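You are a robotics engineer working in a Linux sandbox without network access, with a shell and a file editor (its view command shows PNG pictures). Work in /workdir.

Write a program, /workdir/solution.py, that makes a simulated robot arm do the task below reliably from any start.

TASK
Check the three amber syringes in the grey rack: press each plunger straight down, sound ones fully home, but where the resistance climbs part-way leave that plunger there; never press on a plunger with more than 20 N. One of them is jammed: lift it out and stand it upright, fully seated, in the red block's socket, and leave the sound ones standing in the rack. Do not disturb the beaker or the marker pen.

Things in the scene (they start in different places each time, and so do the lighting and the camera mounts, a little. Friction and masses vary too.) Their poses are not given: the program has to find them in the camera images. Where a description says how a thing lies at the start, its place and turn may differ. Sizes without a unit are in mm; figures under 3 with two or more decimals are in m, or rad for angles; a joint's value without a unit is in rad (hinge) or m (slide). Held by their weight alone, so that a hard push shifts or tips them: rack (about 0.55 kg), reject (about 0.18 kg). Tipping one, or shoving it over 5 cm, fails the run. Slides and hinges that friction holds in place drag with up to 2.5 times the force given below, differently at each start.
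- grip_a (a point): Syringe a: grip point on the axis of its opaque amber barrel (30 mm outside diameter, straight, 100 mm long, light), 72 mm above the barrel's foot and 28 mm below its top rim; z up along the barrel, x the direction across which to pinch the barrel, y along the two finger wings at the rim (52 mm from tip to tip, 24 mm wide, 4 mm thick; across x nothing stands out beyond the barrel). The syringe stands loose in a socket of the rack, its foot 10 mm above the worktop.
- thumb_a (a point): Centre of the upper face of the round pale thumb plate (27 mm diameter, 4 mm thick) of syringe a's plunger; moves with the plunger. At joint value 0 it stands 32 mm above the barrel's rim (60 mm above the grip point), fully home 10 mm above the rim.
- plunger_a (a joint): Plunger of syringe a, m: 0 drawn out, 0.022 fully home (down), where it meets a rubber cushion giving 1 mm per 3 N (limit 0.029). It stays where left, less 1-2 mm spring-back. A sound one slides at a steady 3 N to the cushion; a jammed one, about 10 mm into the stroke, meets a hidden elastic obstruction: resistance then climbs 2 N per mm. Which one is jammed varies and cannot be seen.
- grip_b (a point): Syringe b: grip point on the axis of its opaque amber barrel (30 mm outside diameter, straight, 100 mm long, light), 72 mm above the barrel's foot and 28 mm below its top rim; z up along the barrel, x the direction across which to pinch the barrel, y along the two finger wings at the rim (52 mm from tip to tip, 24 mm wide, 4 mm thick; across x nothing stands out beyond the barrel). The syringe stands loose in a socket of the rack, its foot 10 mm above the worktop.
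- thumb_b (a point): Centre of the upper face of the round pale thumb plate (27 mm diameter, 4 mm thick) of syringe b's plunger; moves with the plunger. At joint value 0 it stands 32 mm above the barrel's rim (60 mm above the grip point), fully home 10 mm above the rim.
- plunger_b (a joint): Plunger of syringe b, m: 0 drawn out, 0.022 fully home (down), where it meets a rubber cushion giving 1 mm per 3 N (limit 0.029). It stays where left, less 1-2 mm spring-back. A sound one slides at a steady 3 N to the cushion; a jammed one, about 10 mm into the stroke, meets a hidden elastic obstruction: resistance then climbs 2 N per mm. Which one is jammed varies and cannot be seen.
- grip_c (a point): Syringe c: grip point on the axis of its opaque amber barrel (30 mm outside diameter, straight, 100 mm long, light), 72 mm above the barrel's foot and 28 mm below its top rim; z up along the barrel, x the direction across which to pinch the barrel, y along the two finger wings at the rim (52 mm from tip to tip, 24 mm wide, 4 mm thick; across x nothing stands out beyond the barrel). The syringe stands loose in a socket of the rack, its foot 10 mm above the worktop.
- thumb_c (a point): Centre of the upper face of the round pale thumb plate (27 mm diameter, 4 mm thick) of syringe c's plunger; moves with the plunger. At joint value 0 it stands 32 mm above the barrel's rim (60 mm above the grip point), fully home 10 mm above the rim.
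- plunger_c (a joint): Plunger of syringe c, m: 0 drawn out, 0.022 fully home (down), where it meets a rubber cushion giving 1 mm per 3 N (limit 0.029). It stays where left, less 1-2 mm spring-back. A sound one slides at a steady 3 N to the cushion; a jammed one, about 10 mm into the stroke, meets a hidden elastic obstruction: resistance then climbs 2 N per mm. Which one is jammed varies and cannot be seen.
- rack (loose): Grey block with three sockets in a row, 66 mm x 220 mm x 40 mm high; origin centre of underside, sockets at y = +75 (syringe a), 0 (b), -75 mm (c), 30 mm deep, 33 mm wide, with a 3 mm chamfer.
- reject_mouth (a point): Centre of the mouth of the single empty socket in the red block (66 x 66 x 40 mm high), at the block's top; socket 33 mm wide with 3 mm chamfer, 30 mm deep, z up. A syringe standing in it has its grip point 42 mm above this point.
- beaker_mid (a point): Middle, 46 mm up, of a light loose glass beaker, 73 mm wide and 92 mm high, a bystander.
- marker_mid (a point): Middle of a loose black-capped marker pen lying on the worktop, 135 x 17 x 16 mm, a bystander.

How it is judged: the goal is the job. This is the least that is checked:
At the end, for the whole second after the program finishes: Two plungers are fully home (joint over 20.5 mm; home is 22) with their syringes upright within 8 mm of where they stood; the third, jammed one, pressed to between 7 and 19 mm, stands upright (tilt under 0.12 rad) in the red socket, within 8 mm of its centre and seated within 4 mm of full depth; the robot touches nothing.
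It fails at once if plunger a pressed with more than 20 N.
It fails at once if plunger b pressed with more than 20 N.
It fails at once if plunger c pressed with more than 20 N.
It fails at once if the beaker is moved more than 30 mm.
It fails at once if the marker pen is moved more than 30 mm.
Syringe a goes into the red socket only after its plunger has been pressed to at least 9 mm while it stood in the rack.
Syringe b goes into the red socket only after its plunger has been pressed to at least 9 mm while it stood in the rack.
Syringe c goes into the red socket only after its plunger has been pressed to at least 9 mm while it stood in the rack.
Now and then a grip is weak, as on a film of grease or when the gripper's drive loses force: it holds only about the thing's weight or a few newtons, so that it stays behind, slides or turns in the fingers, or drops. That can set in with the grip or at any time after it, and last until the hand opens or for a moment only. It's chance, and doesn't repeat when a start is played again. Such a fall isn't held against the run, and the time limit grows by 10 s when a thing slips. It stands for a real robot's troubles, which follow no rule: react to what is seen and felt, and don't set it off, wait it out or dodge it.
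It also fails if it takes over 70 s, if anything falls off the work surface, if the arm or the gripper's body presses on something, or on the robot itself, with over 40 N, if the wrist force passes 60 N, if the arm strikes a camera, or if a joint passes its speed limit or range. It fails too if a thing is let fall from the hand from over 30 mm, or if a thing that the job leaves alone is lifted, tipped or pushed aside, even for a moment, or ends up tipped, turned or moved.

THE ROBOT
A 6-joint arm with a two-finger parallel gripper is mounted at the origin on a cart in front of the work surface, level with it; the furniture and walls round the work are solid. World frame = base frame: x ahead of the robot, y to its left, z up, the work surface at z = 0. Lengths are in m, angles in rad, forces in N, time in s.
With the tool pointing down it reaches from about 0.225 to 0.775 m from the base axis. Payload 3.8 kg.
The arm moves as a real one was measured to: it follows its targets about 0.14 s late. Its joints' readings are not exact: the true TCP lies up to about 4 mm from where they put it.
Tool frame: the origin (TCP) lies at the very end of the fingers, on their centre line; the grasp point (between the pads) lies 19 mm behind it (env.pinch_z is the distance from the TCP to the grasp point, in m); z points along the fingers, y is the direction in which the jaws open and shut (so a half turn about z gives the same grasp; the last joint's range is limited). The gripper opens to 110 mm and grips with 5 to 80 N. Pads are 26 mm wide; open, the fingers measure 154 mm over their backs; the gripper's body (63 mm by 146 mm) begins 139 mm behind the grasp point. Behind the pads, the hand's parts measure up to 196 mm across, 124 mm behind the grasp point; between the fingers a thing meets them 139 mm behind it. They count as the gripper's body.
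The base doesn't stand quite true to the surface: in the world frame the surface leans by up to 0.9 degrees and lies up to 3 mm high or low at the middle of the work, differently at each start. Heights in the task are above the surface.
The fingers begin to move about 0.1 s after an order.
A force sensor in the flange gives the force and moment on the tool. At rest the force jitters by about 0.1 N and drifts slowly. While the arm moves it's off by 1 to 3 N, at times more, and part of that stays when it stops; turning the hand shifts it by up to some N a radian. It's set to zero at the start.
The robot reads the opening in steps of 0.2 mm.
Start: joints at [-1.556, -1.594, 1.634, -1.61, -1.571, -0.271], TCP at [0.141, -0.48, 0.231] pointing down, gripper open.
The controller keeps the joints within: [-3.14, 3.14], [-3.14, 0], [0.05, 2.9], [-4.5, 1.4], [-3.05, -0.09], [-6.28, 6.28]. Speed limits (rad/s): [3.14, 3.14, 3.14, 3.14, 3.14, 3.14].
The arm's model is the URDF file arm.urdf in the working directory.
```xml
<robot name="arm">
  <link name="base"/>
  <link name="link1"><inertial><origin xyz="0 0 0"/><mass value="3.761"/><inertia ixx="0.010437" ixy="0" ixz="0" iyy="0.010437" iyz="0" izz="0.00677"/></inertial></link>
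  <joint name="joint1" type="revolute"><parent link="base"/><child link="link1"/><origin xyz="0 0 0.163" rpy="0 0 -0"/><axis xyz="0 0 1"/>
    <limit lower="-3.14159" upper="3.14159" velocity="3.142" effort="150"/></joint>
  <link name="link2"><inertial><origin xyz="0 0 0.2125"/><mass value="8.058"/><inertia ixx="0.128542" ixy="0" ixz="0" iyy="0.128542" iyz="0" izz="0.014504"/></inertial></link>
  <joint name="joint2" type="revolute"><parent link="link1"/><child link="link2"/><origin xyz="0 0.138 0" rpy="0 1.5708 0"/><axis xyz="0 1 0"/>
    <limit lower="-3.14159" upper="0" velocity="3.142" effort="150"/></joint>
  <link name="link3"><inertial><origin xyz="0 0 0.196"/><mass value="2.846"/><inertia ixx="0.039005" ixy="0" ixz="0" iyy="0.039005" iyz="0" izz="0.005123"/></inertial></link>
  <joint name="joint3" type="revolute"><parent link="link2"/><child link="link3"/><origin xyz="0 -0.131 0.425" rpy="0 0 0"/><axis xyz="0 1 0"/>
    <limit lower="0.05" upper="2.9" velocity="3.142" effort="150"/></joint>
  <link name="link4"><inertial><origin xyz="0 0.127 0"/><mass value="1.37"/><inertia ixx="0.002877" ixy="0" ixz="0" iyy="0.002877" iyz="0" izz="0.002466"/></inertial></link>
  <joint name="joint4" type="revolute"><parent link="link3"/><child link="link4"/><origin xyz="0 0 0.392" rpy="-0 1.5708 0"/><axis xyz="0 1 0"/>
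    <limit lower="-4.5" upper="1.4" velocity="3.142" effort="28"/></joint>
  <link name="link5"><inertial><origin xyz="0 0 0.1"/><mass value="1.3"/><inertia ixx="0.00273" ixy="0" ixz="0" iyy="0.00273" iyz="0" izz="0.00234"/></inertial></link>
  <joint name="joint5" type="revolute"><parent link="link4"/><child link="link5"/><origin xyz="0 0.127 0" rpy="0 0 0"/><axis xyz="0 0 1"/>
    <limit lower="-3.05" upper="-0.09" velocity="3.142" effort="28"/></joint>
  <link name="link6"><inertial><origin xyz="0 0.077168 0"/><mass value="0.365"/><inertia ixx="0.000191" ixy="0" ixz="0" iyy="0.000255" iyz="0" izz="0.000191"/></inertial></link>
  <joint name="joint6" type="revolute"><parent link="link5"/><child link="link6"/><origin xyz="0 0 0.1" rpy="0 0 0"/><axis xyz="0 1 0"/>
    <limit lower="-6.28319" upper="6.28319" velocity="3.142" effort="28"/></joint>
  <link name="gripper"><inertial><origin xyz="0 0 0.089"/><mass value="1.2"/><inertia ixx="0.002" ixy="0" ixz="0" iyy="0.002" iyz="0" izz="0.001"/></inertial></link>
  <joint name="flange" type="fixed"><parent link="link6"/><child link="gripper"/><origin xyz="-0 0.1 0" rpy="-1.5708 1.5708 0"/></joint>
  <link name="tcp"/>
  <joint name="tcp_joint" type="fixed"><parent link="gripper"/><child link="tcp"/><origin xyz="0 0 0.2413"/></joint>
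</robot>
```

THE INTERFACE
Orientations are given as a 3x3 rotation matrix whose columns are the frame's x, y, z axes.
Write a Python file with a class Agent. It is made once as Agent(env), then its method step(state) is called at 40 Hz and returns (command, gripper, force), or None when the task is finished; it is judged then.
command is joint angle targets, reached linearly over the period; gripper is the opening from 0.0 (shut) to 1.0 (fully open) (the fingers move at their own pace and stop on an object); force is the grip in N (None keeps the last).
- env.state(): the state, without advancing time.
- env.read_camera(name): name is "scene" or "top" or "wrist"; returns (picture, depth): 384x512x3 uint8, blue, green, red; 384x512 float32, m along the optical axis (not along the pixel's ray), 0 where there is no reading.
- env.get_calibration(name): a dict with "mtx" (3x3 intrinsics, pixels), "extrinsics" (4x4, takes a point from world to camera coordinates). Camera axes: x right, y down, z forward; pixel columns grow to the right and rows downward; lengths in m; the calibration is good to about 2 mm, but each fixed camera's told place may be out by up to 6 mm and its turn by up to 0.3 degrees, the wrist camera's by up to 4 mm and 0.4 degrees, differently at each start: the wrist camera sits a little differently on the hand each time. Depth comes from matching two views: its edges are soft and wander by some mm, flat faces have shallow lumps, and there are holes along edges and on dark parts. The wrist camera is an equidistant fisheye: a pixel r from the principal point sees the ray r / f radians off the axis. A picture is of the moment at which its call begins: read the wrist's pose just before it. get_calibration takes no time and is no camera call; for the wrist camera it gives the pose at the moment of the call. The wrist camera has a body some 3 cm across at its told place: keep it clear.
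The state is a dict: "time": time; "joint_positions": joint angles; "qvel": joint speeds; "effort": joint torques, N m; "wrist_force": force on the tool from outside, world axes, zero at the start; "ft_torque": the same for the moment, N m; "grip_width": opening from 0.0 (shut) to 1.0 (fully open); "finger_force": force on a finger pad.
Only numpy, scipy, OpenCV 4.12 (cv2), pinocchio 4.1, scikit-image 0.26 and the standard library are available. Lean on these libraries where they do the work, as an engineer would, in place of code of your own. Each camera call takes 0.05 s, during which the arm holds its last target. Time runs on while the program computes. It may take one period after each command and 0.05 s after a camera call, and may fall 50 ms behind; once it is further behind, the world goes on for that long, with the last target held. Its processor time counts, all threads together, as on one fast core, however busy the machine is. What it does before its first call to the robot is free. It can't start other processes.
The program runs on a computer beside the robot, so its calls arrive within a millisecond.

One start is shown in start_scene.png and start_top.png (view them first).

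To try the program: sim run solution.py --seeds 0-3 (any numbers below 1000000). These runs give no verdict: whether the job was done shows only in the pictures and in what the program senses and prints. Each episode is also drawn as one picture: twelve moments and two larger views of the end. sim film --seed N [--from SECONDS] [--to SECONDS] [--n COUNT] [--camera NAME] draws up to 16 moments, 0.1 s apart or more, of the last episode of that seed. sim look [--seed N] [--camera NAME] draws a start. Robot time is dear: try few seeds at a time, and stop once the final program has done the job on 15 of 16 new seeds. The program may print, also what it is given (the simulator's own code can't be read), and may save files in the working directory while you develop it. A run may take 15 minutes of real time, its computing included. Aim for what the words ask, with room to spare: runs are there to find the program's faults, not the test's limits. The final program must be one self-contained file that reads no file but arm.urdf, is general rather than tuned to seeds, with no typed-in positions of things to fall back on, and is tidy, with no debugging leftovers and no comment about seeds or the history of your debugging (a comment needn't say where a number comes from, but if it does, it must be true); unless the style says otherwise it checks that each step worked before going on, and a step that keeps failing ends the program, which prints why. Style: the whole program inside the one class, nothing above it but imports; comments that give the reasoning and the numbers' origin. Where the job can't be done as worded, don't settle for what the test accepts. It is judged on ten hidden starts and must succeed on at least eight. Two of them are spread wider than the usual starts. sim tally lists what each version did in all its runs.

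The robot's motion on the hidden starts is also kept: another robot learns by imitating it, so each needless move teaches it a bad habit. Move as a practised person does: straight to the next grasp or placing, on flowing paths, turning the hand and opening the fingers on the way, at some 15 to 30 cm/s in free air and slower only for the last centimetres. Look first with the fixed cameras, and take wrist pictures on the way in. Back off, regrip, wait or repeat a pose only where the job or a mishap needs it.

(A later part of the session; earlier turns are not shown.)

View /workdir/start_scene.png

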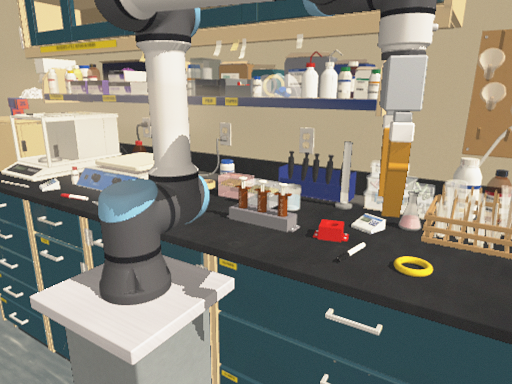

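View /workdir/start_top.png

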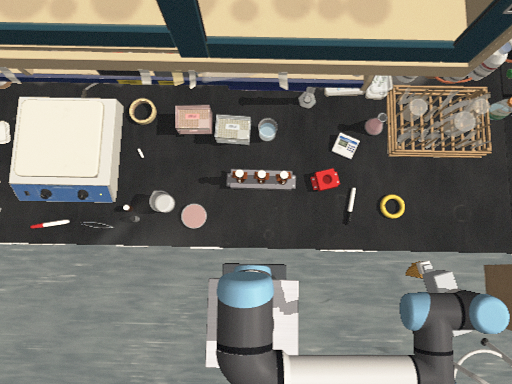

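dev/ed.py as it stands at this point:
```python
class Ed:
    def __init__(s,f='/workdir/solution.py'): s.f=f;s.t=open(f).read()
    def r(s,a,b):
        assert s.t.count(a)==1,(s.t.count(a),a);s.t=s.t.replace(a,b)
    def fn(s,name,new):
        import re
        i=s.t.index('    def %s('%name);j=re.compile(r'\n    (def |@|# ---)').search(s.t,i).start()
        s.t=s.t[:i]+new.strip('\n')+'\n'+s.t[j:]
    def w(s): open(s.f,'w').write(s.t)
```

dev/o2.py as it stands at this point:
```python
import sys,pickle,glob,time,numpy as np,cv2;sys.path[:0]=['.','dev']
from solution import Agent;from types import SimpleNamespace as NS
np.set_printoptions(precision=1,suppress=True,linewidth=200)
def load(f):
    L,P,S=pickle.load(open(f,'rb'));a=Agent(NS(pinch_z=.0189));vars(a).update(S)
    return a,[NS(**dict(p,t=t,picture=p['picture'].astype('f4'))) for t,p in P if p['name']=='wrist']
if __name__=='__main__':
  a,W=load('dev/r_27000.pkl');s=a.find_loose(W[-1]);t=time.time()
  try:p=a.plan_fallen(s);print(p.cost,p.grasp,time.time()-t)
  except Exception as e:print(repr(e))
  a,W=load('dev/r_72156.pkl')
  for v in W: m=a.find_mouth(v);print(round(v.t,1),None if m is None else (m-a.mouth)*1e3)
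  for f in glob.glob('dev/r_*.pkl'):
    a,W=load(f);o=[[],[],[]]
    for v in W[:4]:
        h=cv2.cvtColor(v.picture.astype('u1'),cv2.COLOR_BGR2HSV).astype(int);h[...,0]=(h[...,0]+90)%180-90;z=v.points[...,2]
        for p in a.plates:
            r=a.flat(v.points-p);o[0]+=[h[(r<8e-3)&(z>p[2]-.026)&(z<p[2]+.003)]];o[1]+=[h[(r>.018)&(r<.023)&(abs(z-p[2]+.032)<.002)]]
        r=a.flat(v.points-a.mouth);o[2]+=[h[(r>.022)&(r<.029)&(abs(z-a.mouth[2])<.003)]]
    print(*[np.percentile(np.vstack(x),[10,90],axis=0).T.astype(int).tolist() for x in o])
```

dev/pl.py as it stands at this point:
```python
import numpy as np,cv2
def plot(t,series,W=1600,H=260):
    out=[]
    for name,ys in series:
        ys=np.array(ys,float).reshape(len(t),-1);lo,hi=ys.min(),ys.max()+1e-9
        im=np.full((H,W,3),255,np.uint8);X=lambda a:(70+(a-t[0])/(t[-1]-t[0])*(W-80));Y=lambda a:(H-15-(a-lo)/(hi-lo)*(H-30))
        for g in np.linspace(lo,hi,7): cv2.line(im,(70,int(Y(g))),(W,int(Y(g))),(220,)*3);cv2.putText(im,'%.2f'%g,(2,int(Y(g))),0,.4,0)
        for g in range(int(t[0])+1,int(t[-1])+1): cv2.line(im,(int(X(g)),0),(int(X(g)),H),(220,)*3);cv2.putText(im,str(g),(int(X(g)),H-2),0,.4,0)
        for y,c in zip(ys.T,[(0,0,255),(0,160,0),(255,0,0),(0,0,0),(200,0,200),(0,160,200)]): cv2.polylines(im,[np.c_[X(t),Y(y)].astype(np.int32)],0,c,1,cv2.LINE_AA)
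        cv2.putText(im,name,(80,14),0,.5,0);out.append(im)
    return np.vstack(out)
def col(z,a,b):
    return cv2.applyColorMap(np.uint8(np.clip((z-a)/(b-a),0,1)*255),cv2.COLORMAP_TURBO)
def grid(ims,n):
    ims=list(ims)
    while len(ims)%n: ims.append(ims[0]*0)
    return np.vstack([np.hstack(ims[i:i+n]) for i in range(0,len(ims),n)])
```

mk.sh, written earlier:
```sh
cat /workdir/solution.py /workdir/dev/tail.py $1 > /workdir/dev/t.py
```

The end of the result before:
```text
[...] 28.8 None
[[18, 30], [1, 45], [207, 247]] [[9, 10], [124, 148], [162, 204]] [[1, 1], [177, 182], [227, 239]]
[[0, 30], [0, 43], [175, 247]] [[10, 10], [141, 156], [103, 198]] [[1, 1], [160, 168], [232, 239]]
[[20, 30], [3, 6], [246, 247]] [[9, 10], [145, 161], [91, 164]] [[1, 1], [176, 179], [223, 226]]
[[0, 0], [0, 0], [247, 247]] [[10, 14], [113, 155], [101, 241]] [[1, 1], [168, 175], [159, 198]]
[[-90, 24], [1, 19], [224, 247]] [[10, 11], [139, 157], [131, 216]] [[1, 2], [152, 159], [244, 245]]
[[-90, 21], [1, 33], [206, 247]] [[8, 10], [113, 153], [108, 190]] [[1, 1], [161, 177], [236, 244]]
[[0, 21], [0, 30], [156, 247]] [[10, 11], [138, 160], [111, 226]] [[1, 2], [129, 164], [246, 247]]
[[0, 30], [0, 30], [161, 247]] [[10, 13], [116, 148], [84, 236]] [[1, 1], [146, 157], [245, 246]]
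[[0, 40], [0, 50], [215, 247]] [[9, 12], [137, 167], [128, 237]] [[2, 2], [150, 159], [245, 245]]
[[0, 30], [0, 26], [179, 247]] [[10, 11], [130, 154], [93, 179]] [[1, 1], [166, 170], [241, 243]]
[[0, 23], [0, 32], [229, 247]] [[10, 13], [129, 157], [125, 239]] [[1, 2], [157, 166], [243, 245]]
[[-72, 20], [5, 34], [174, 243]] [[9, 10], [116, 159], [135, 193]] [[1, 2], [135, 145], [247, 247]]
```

```bash
cd /workdir/dev; python3 - <<'E'
from ed import Ed
e=Ed()
e.r("        offsets = view.points[view.amber] - plate\n","        offsets = view.points[view.coloured] - plate     # in bright light the wings look yellowish\n")
e.r("            pale=(saturation < 80) & (value > 100))","            coloured=saturation >= 85,\n            pale=(saturation < 85) & (value > 90))")
e.w()
E
cat > f2.py <<'E'

def _fault(s,r):
    t=s.state['time'];m=s.key%3
    if s.held is not None and s.jaw==0 and s.nf==0:
        if m==0: s.nf=1;s.tend=t+.6;print('INJECT stay',t)
        if m==1 and s.foot()[2]>s.berth[2]+.012: s.nf=1;s.tend=t+.3;print('INJECT late lift',t)
        if m==2 and s.flat(s.foot()-s.berth)>.04: s.nf=1;s.tend=t+.07;print('INJECT slide',t)
    if t<s.tend: return r[0],.030/.11,r[2]
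    return r
Agent.FAULT=1;Agent.fault=_fault
E
sh mk.sh f1.py; cd ..; sim run dev/t.py --seeds 8-9 | grep -v 'Plunger\|seen-depth'; sh dev/mk.sh dev/f2.py;  sim run dev/t.py --seeds 12-18 | grep -v 'Plunger\|seen-depth'
```

```text
seed 8: ran (22.17 s, 0.07 s of it while the program computed)
  peaks (forces smoothed over 0.04 s; joint_speed as a share of its limit): {'wrist_N': 14.33, 'joint_speed': 0.26}
  printed:
    key 27000
    The resistance climbed at [23.6 12.4 23.8] mm.
      route [484.6  66.7   8.1] 2 0.072 shiftz -2.6
     11.32 held [ 0.  -0.  53.1] -> [ 0.6  0.  52.6] ax -0.000
    INJECT 12.4
     12.57 held [ 0.6  0.  52.6] -> [ 0.9  0.  67. ] ax -0.000
      mouth [ 522.8 -178.1   37.4] [ 2.5 -0.2  1. ]
    The syringe has slipped in the fingers; measuring it again.
    Mishap at 12.9 s: the barrel slid out of the fingers.
     14.28 loose wrist (array([ 536. , -107.8,   -0.7]), array([  0.,   0., 100.]))
     15.57 loose wrist (array([ 536.7, -109.6,   -1. ]), array([  0.,   0., 100.]))
     15.78 loose wrist (array([ 534.9, -109.1,   -1.1]), array([  0.,   0., 100.]))
      seated False None len 119.9
      route [ 535.6 -108.9   -0.4] 1 0.062 shiftz -2.6
     17.80 held [-0.   0.  53.1] -> [ 0.2  0.  52.5] ax 0.000
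     17.90 held [ 0.2  0.  52.5] -> [-5.3  0.  52.4] ax 0.047
      mouth [ 525.3 -178.3   38.4] [1.  2.3 0.2]
      19.77 lowered 1.1
      seated True [-0.2  1.6  0.8] len 119.4
    Done: two plungers are home and the jammed syringe is seated in the red block.
      end 20.8
seed 9: ran (28.58 s, 0.23 s of it while the program computed)
  peaks (forces smoothed over 0.04 s; joint_speed as a share of its limit): {'wrist_N': 15.37, 'joint_speed': 0.56}
  printed:
    key 72156
    The resistance climbed at [23.7 12.3 23.8] mm.
      route [571.3 128.5   9.2] 2 0.063 shiftz -1.7
     11.90 held [-0.   0.  53.1] -> [ 0.5  0.  53.1] ax 0.000
    INJECT 12.6
    Mishap at 13.1 s: the barrel slid out of the fingers.
     14.45 loose wrist (array([448.6,  29.2,  12.8]), array([-36. , -93.3,   0.2]))
     15.62 loose wrist (array([449.2,  28.7,  12.5]), array([-37.1, -92.9,   0.8]))
     15.82 loose wrist (array([448.9,  29.5,  12.4]), array([-36.5, -93.1,   1. ]))
     18.96 loose wrist (array([451.2,  32.3,  13.3]), array([-36.4, -93.1,  -1. ]))
     22.66 held [-46.1  -0.   24.3] -> [-45.4  -0.   23.3] ax 0.844
      mouth [ 433.5 -135.6   38.3] [ 2.1 -2.4  2.2]
      24.11 lowered 3.3
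      seated False None len 120.0
    The syringe is not seen seated; looking for it.
     25.11 loose wrist None
     25.11 loose top None
     25.11 loose scene (array([ 429.7, -137.4,   71.9]), array([  0.,   0., 100.]))
     26.98 loose wrist (array([ 436. , -135.5,    8.8]), array([  0.,   0., 100.]))
     27.18 loose wrist (array([ 435.9, -135.6,    8.9]), array([  0.,   0., 100.]))
      seated True [ 0.4  2.6 -1.3] len 120.0
    Done: two plungers are home and the jammed syringe is seated in the red block.
      end 27.2
seed 8 drawn, picture: /workdir/pics/film_33_8.png
seed 9 drawn, picture: /workdir/pics/film_33_9.png
2 run
seed 12: ran (18.12 s, 0.05 s of it while the program computed)
  peaks (forces smoothed over 0.04 s; joint_speed as a share of its limit): {'wrist_N': 12.74, 'joint_speed': 0.27}
  printed:
    key 225530
    The resistance climbed at [23.7 23.8 12.2] mm.
      route [552.6 199.2   9.3] 3 0.077 shiftz -0.7
     11.80 held [-0.   0.  53.1] -> [ 0.1  0.  53.3] ax 0.000
    INJECT slide 12.375
     13.47 held [ 0.1  0.  53.3] -> [ 0.5  0.  66.5] ax 0.000
      mouth [579.2 -97.1  39.3] [0.4 0.5 0.7]
    The syringe has slipped in the fingers; measuring it again.
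     14.03 held [ 0.5  0.  66.5] -> [ 0.5  0.  66.4] ax 0.000
      mouth [579.6 -96.7  39.9] [ 0.7 -0.1  0.5]
      15.75 lowered -0.7
      seated True [-0.4  0.2 -0.1] len 119.5
    Done: two plungers are home and the jammed syringe is seated in the red block.
      end 16.7
seed 13: ran (22.48 s, 0.08 s of it while the program computed)
  peaks (forces smoothed over 0.04 s; joint_speed as a share of its limit): {'wrist_N': 27.28, 'joint_speed': 0.3}
  printed:
    key 130332
    The resistance climbed at [23.8 12.4 23.7] mm.
      route [536.2 144.6  11.4] 2 0.066 shiftz 0.5
    INJECT stay 11.55
     11.88 held [ 0.  -0.  53.1] -> [-0.1  0.  69.4] ax -0.000
    Mishap at 11.9 s: the syringe stays behind.
     12.25 held [-0.1  0.  69.4] -> [ -0.1  -0.  102.4] ax -0.000
      route [535.7 144.4  11.6] 2 0.066 shiftz 0.5
     13.85 held [-0.  -0.  53.1] -> [ 0.3 -0.  53.4] ax 0.000
     14.97 held [ 0.3 -0.  53.4] -> [ 6.6 -0.  53.2] ax -0.055
      mouth [455.2 -51.4  40.5] [ 1.3 -3.   1. ]
      15.75 lowered 28.5
     16.20 held [ 6.6 -0.  53.2] -> [ 8.7  0.  51.4] ax -0.055
    The barrel caught on the socket's edge.
     16.73 held [ 8.7  0.  51.4] -> [ 2.4  0.  51.6] ax 0.000
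      mouth [456.5 -54.4  41.5] None
     17.55 held [ 2.4  0.  51.6] -> [-2.2  0.  51.6] ax 0.031
      mouth [456.5 -54.4  41.5] None
     18.05 held [-2.2  0.  51.6] -> [-1.5  0.  51.6] ax 0.031
      mouth [456.5 -54.4  41.5] [ 0.4 -0.2  0.4]
      20.07 lowered -0.8
      seated True [ 0.1  1.1 -0.4] len 118.7
    Done: two plungers are home and the jammed syringe is seated in the red block.
      end 21.1
seed 14: ran (19.5 s)
  peaks (forces smoothed over 0.04 s; joint_speed as a share of its limit): {'wrist_N': 12.89, 'joint_speed': 0.28}
  printed:
    key 120392
    The resistance climbed at [23.8 23.8 12.1] mm.
      route [501.6 153.7   3.2] 3 0.059 shiftz -6.3
     11.85 held [ 0.  -0.  53.1] -> [ 0.1 -0.  53.3] ax 0.000
    INJECT slide 12.375
     13.32 held [ 0.1 -0.  53.3] -> [ 0.8  0.  69.2] ax 0.000
      mouth [ 548.8 -135.1   33.7] [-3.  -2.5  0.2]
    The syringe has slipped in the fingers; measuring it again.
     13.88 held [ 0.8  0.  69.2] -> [ 0.8  0.  69.2] ax 0.000
      mouth [ 545.8 -137.6   33.8] None
     14.68 held [ 0.8  0.  69.2] -> [ 0.9  0.  69.2] ax 0.000
      mouth [ 545.8 -137.6   33.8] None
     15.18 held [ 0.9  0.  69.2] -> [ 0.9  0.  69.2] ax 0.000
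      mouth [ 545.8 -137.6   33.8] [ 0.7 -0.1  0.4]
      17.18 lowered -0.7
      seated True [-1.2 -0.3 -0.1] len 119.4
    Done: two plungers are home and the jammed syringe is seated in the red block.
      end 18.1
seed 15: ran (22.62 s, 0.07 s of it while the program computed)
  peaks (forces smoothed over 0.04 s; joint_speed as a share of its limit): {'wrist_N': 16.42, 'joint_speed': 0.27}
  printed:
    key 68325
    The resistance climbed at [23.7 12.2 23.8] mm.
      route [584.5 192.8   8.9] 2 0.064 shiftz -1.3
    INJECT stay 12.05
     12.38 held [-0.  -0.  53.1] -> [ 1.4  0.  69. ] ax -0.000
    Mishap at 12.4 s: the syringe stays behind.
     12.75 held [ 1.4  0.  69. ] -> [  0.8  -0.  102.6] ax -0.000
      route [584.3 193.4   9.3] 2 0.064 shiftz -1.3
     14.35 held [ 0.  -0.  53.1] -> [-0.1  0.  53.1] ax -0.000
     15.82 held [-0.1  0.  53.1] -> [-0.1  0.  53. ] ax -0.000
      mouth [ 461.6 -117.6   38.7] [-6.3 -8.7 -0.4]
      16.57 lowered 29.6
     17.02 held [-0.1  0.  53. ] -> [-0.3 -0.  53. ] ax -0.000
    The barrel caught on the socket's edge.
     17.55 held [-0.3 -0.  53. ] -> [-0.1  0.  53. ] ax -0.000
      mouth [ 455.2 -126.3   38.3] None
     18.35 held [-0.1  0.  53. ] -> [-0.2  0.  53. ] ax -0.000
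      mouth [ 455.2 -126.3   38.3] [ 0.5  3.3 -0.1]
      20.23 lowered 0.9
      seated True [-0.5  0.7  1. ] len 119.8
    Done: two plungers are home and the jammed syringe is seated in the red block.
      end 21.2
seed 16: ran (16.6 s)
  peaks (forces smoothed over 0.04 s; joint_speed as a share of its limit): {'wrist_N': 12.06, 'joint_speed': 0.23}
  printed:
    key 27038
    The resistance climbed at [12.5 23.8 23.6] mm.
      route [ 492.9 -106.9   13.6] 1 0.068 shiftz 3.3
     11.32 held [ 0.  -0.  53.1] -> [ 0.   0.  52.7] ax -0.000
    INJECT slide 11.825
     12.07 held [ 0.   0.  52.7] -> [ 0.3  0.  70.7] ax -0.000
      mouth [ 426.7 -285.2   43.3] [ 1.1 -3.6 -0.2]
    The syringe has slipped in the fingers; measuring it again.
     12.62 held [ 0.3  0.  70.7] -> [ 0.2  0.  70.8] ax -0.000
      mouth [ 427.9 -288.8   43.1] [ 0.7  0.4 -0. ]
      14.25 lowered 0.2
      seated True [-0.2  0.2  0. ] len 119.1
    Done: two plungers are home and the jammed syringe is seated in the red block.
      end 15.2
seed 17: ran (20.7 s)
  peaks (forces smoothed over 0.04 s; joint_speed as a share of its limit): {'wrist_N': 13.97, 'joint_speed': 0.29}
  printed:
    key 86155
    The resistance climbed at [23.8 12.4 23.7] mm.
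      route [491.1  56.7   7.2] 2 0.062 shiftz -3.4
    INJECT late lift 11.65
     11.68 held [-0.  -0.  53.1] -> [ 0.5 -0.  53. ] ax 0.000
    Mishap at 12.1 s: the barrel slid out of the fingers.
     12.45 held [ 0.5 -0.  53. ] -> [  4.7  -0.  107.3] ax 0.000
      12.65 lowered 10.3
     13.65 loose wrist (array([432.6, -40.2,   6.5]), array([  0.,   0., 100.]))
     13.85 loose wrist (array([432.9, -40.4,   6.6]), array([  0.,   0., 100.]))
      seated False None len 118.7
      route [433.3 -40.    6.6] 1 0.062 shiftz -3.4
     16.12 held [ 0.  -0.  53.1] -> [-0.1 -0.  53.1] ax 0.000
     16.62 held [-0.1 -0.  53.1] -> [-0.3 -0.  53.2] ax 0.000
      mouth [ 421.4 -160.9   36.6] [-0.9 -3.9  0.4]
      18.38 lowered -0.4
      seated True [ 0.3  0.3 -0.2] len 107.6
    Done: two plungers are home and the jammed syringe is seated in the red block.
      end 19.4
seed 18: ran (18.77 s)
  peaks (forces smoothed over 0.04 s; joint_speed as a share of its limit): {'wrist_N': 14.33, 'joint_speed': 0.29}
  printed:
    key 141669
    The resistance climbed at [23.6 11.9 23.8] mm.
      route [463.8  33.6  14.5] 2 0.081 shiftz 4.5
    INJECT stay 11.35
     11.68 held [ 0.  -0.  53.1] -> [ 0.8 -0.  69.6] ax -0.000
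    Mishap at 11.7 s: the syringe stays behind.
     12.05 held [ 0.8 -0.  69.6] -> [  0.5  -0.  106.2] ax -0.000
      route [463.7  34.   14.6] 2 0.069 shiftz 4.5
     13.68 held [ 0.   0.  53.1] -> [-0.4  0.  53.4] ax -0.000
     14.70 held [-0.4  0.  53.4] -> [-0.2  0.  53.5] ax -0.000
      mouth [ 571.9 -157.8   44.5] [-1.4 -5.9  1.7]
      16.45 lowered -0.3
      seated True [-0.6  0.2  0.3] len 118.9
    Done: two plungers are home and the jammed syringe is seated in the red block.
      end 17.4
seed 12 drawn, picture: /workdir/pics/film_40_12.png
seed 13 drawn, picture: /workdir/pics/film_40_13.png
seed 14 drawn, picture: /workdir/pics/film_40_14.png
seed 15 drawn, picture: /workdir/pics/film_40_15.png
seed 16 drawn, picture: /workdir/pics/film_40_16.png
seed 17 drawn, picture: /workdir/pics/film_40_17.png
seed 18 drawn, picture: /workdir/pics/film_40_18.png
7 run
```

```bash
cd /workdir; cat > dev/o3.py <<'E'
from o2 import *;from pl import *
def proj(v,p):
    l=(p-v.pose[:3,3])@v.pose[:3,:3];xy=l[:,:2]/l[:,2:];r=np.linalg.norm(xy,axis=1,keepdims=True);return xy*np.arctan(r)/r*v.mtx[0,0]+v.mtx[:2,2]
o=[]
for k,ts in((130332,(14.97,17.55)),(68325,(15.82,17.55)),(120392,(14.68,)),(27000,(17.9,))):
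    a,W=load(f'dev/r_{k}.pkl')
    for t in ts:
        v=min(W,key=lambda v:abs(v.t-t));h=col(v.points[...,2]-a.mouth[2],-.02,.006);h[~v.red]//=3
        im=np.hstack([cv2.resize(x[50:280,165:345].astype('u1'),None,fx=2.2,fy=2.2) for x in(v.picture,h)])
        m=a.find_mouth(v)
        if m is not None:
            for u in (proj(v,m+.0195*a.circle(a.UP))-[165,50]+.5)*2.2: cv2.circle(im,tuple(int(x) for x in u),1,(0,255,0),-1)
        o.append(im)
cv2.imwrite('dev/a.png',grid(o,2))
E
python3 dev/o3.py 2>/dev/null
```

View /workdir/dev/a.png

View /workdir/pics/film_40_17.png

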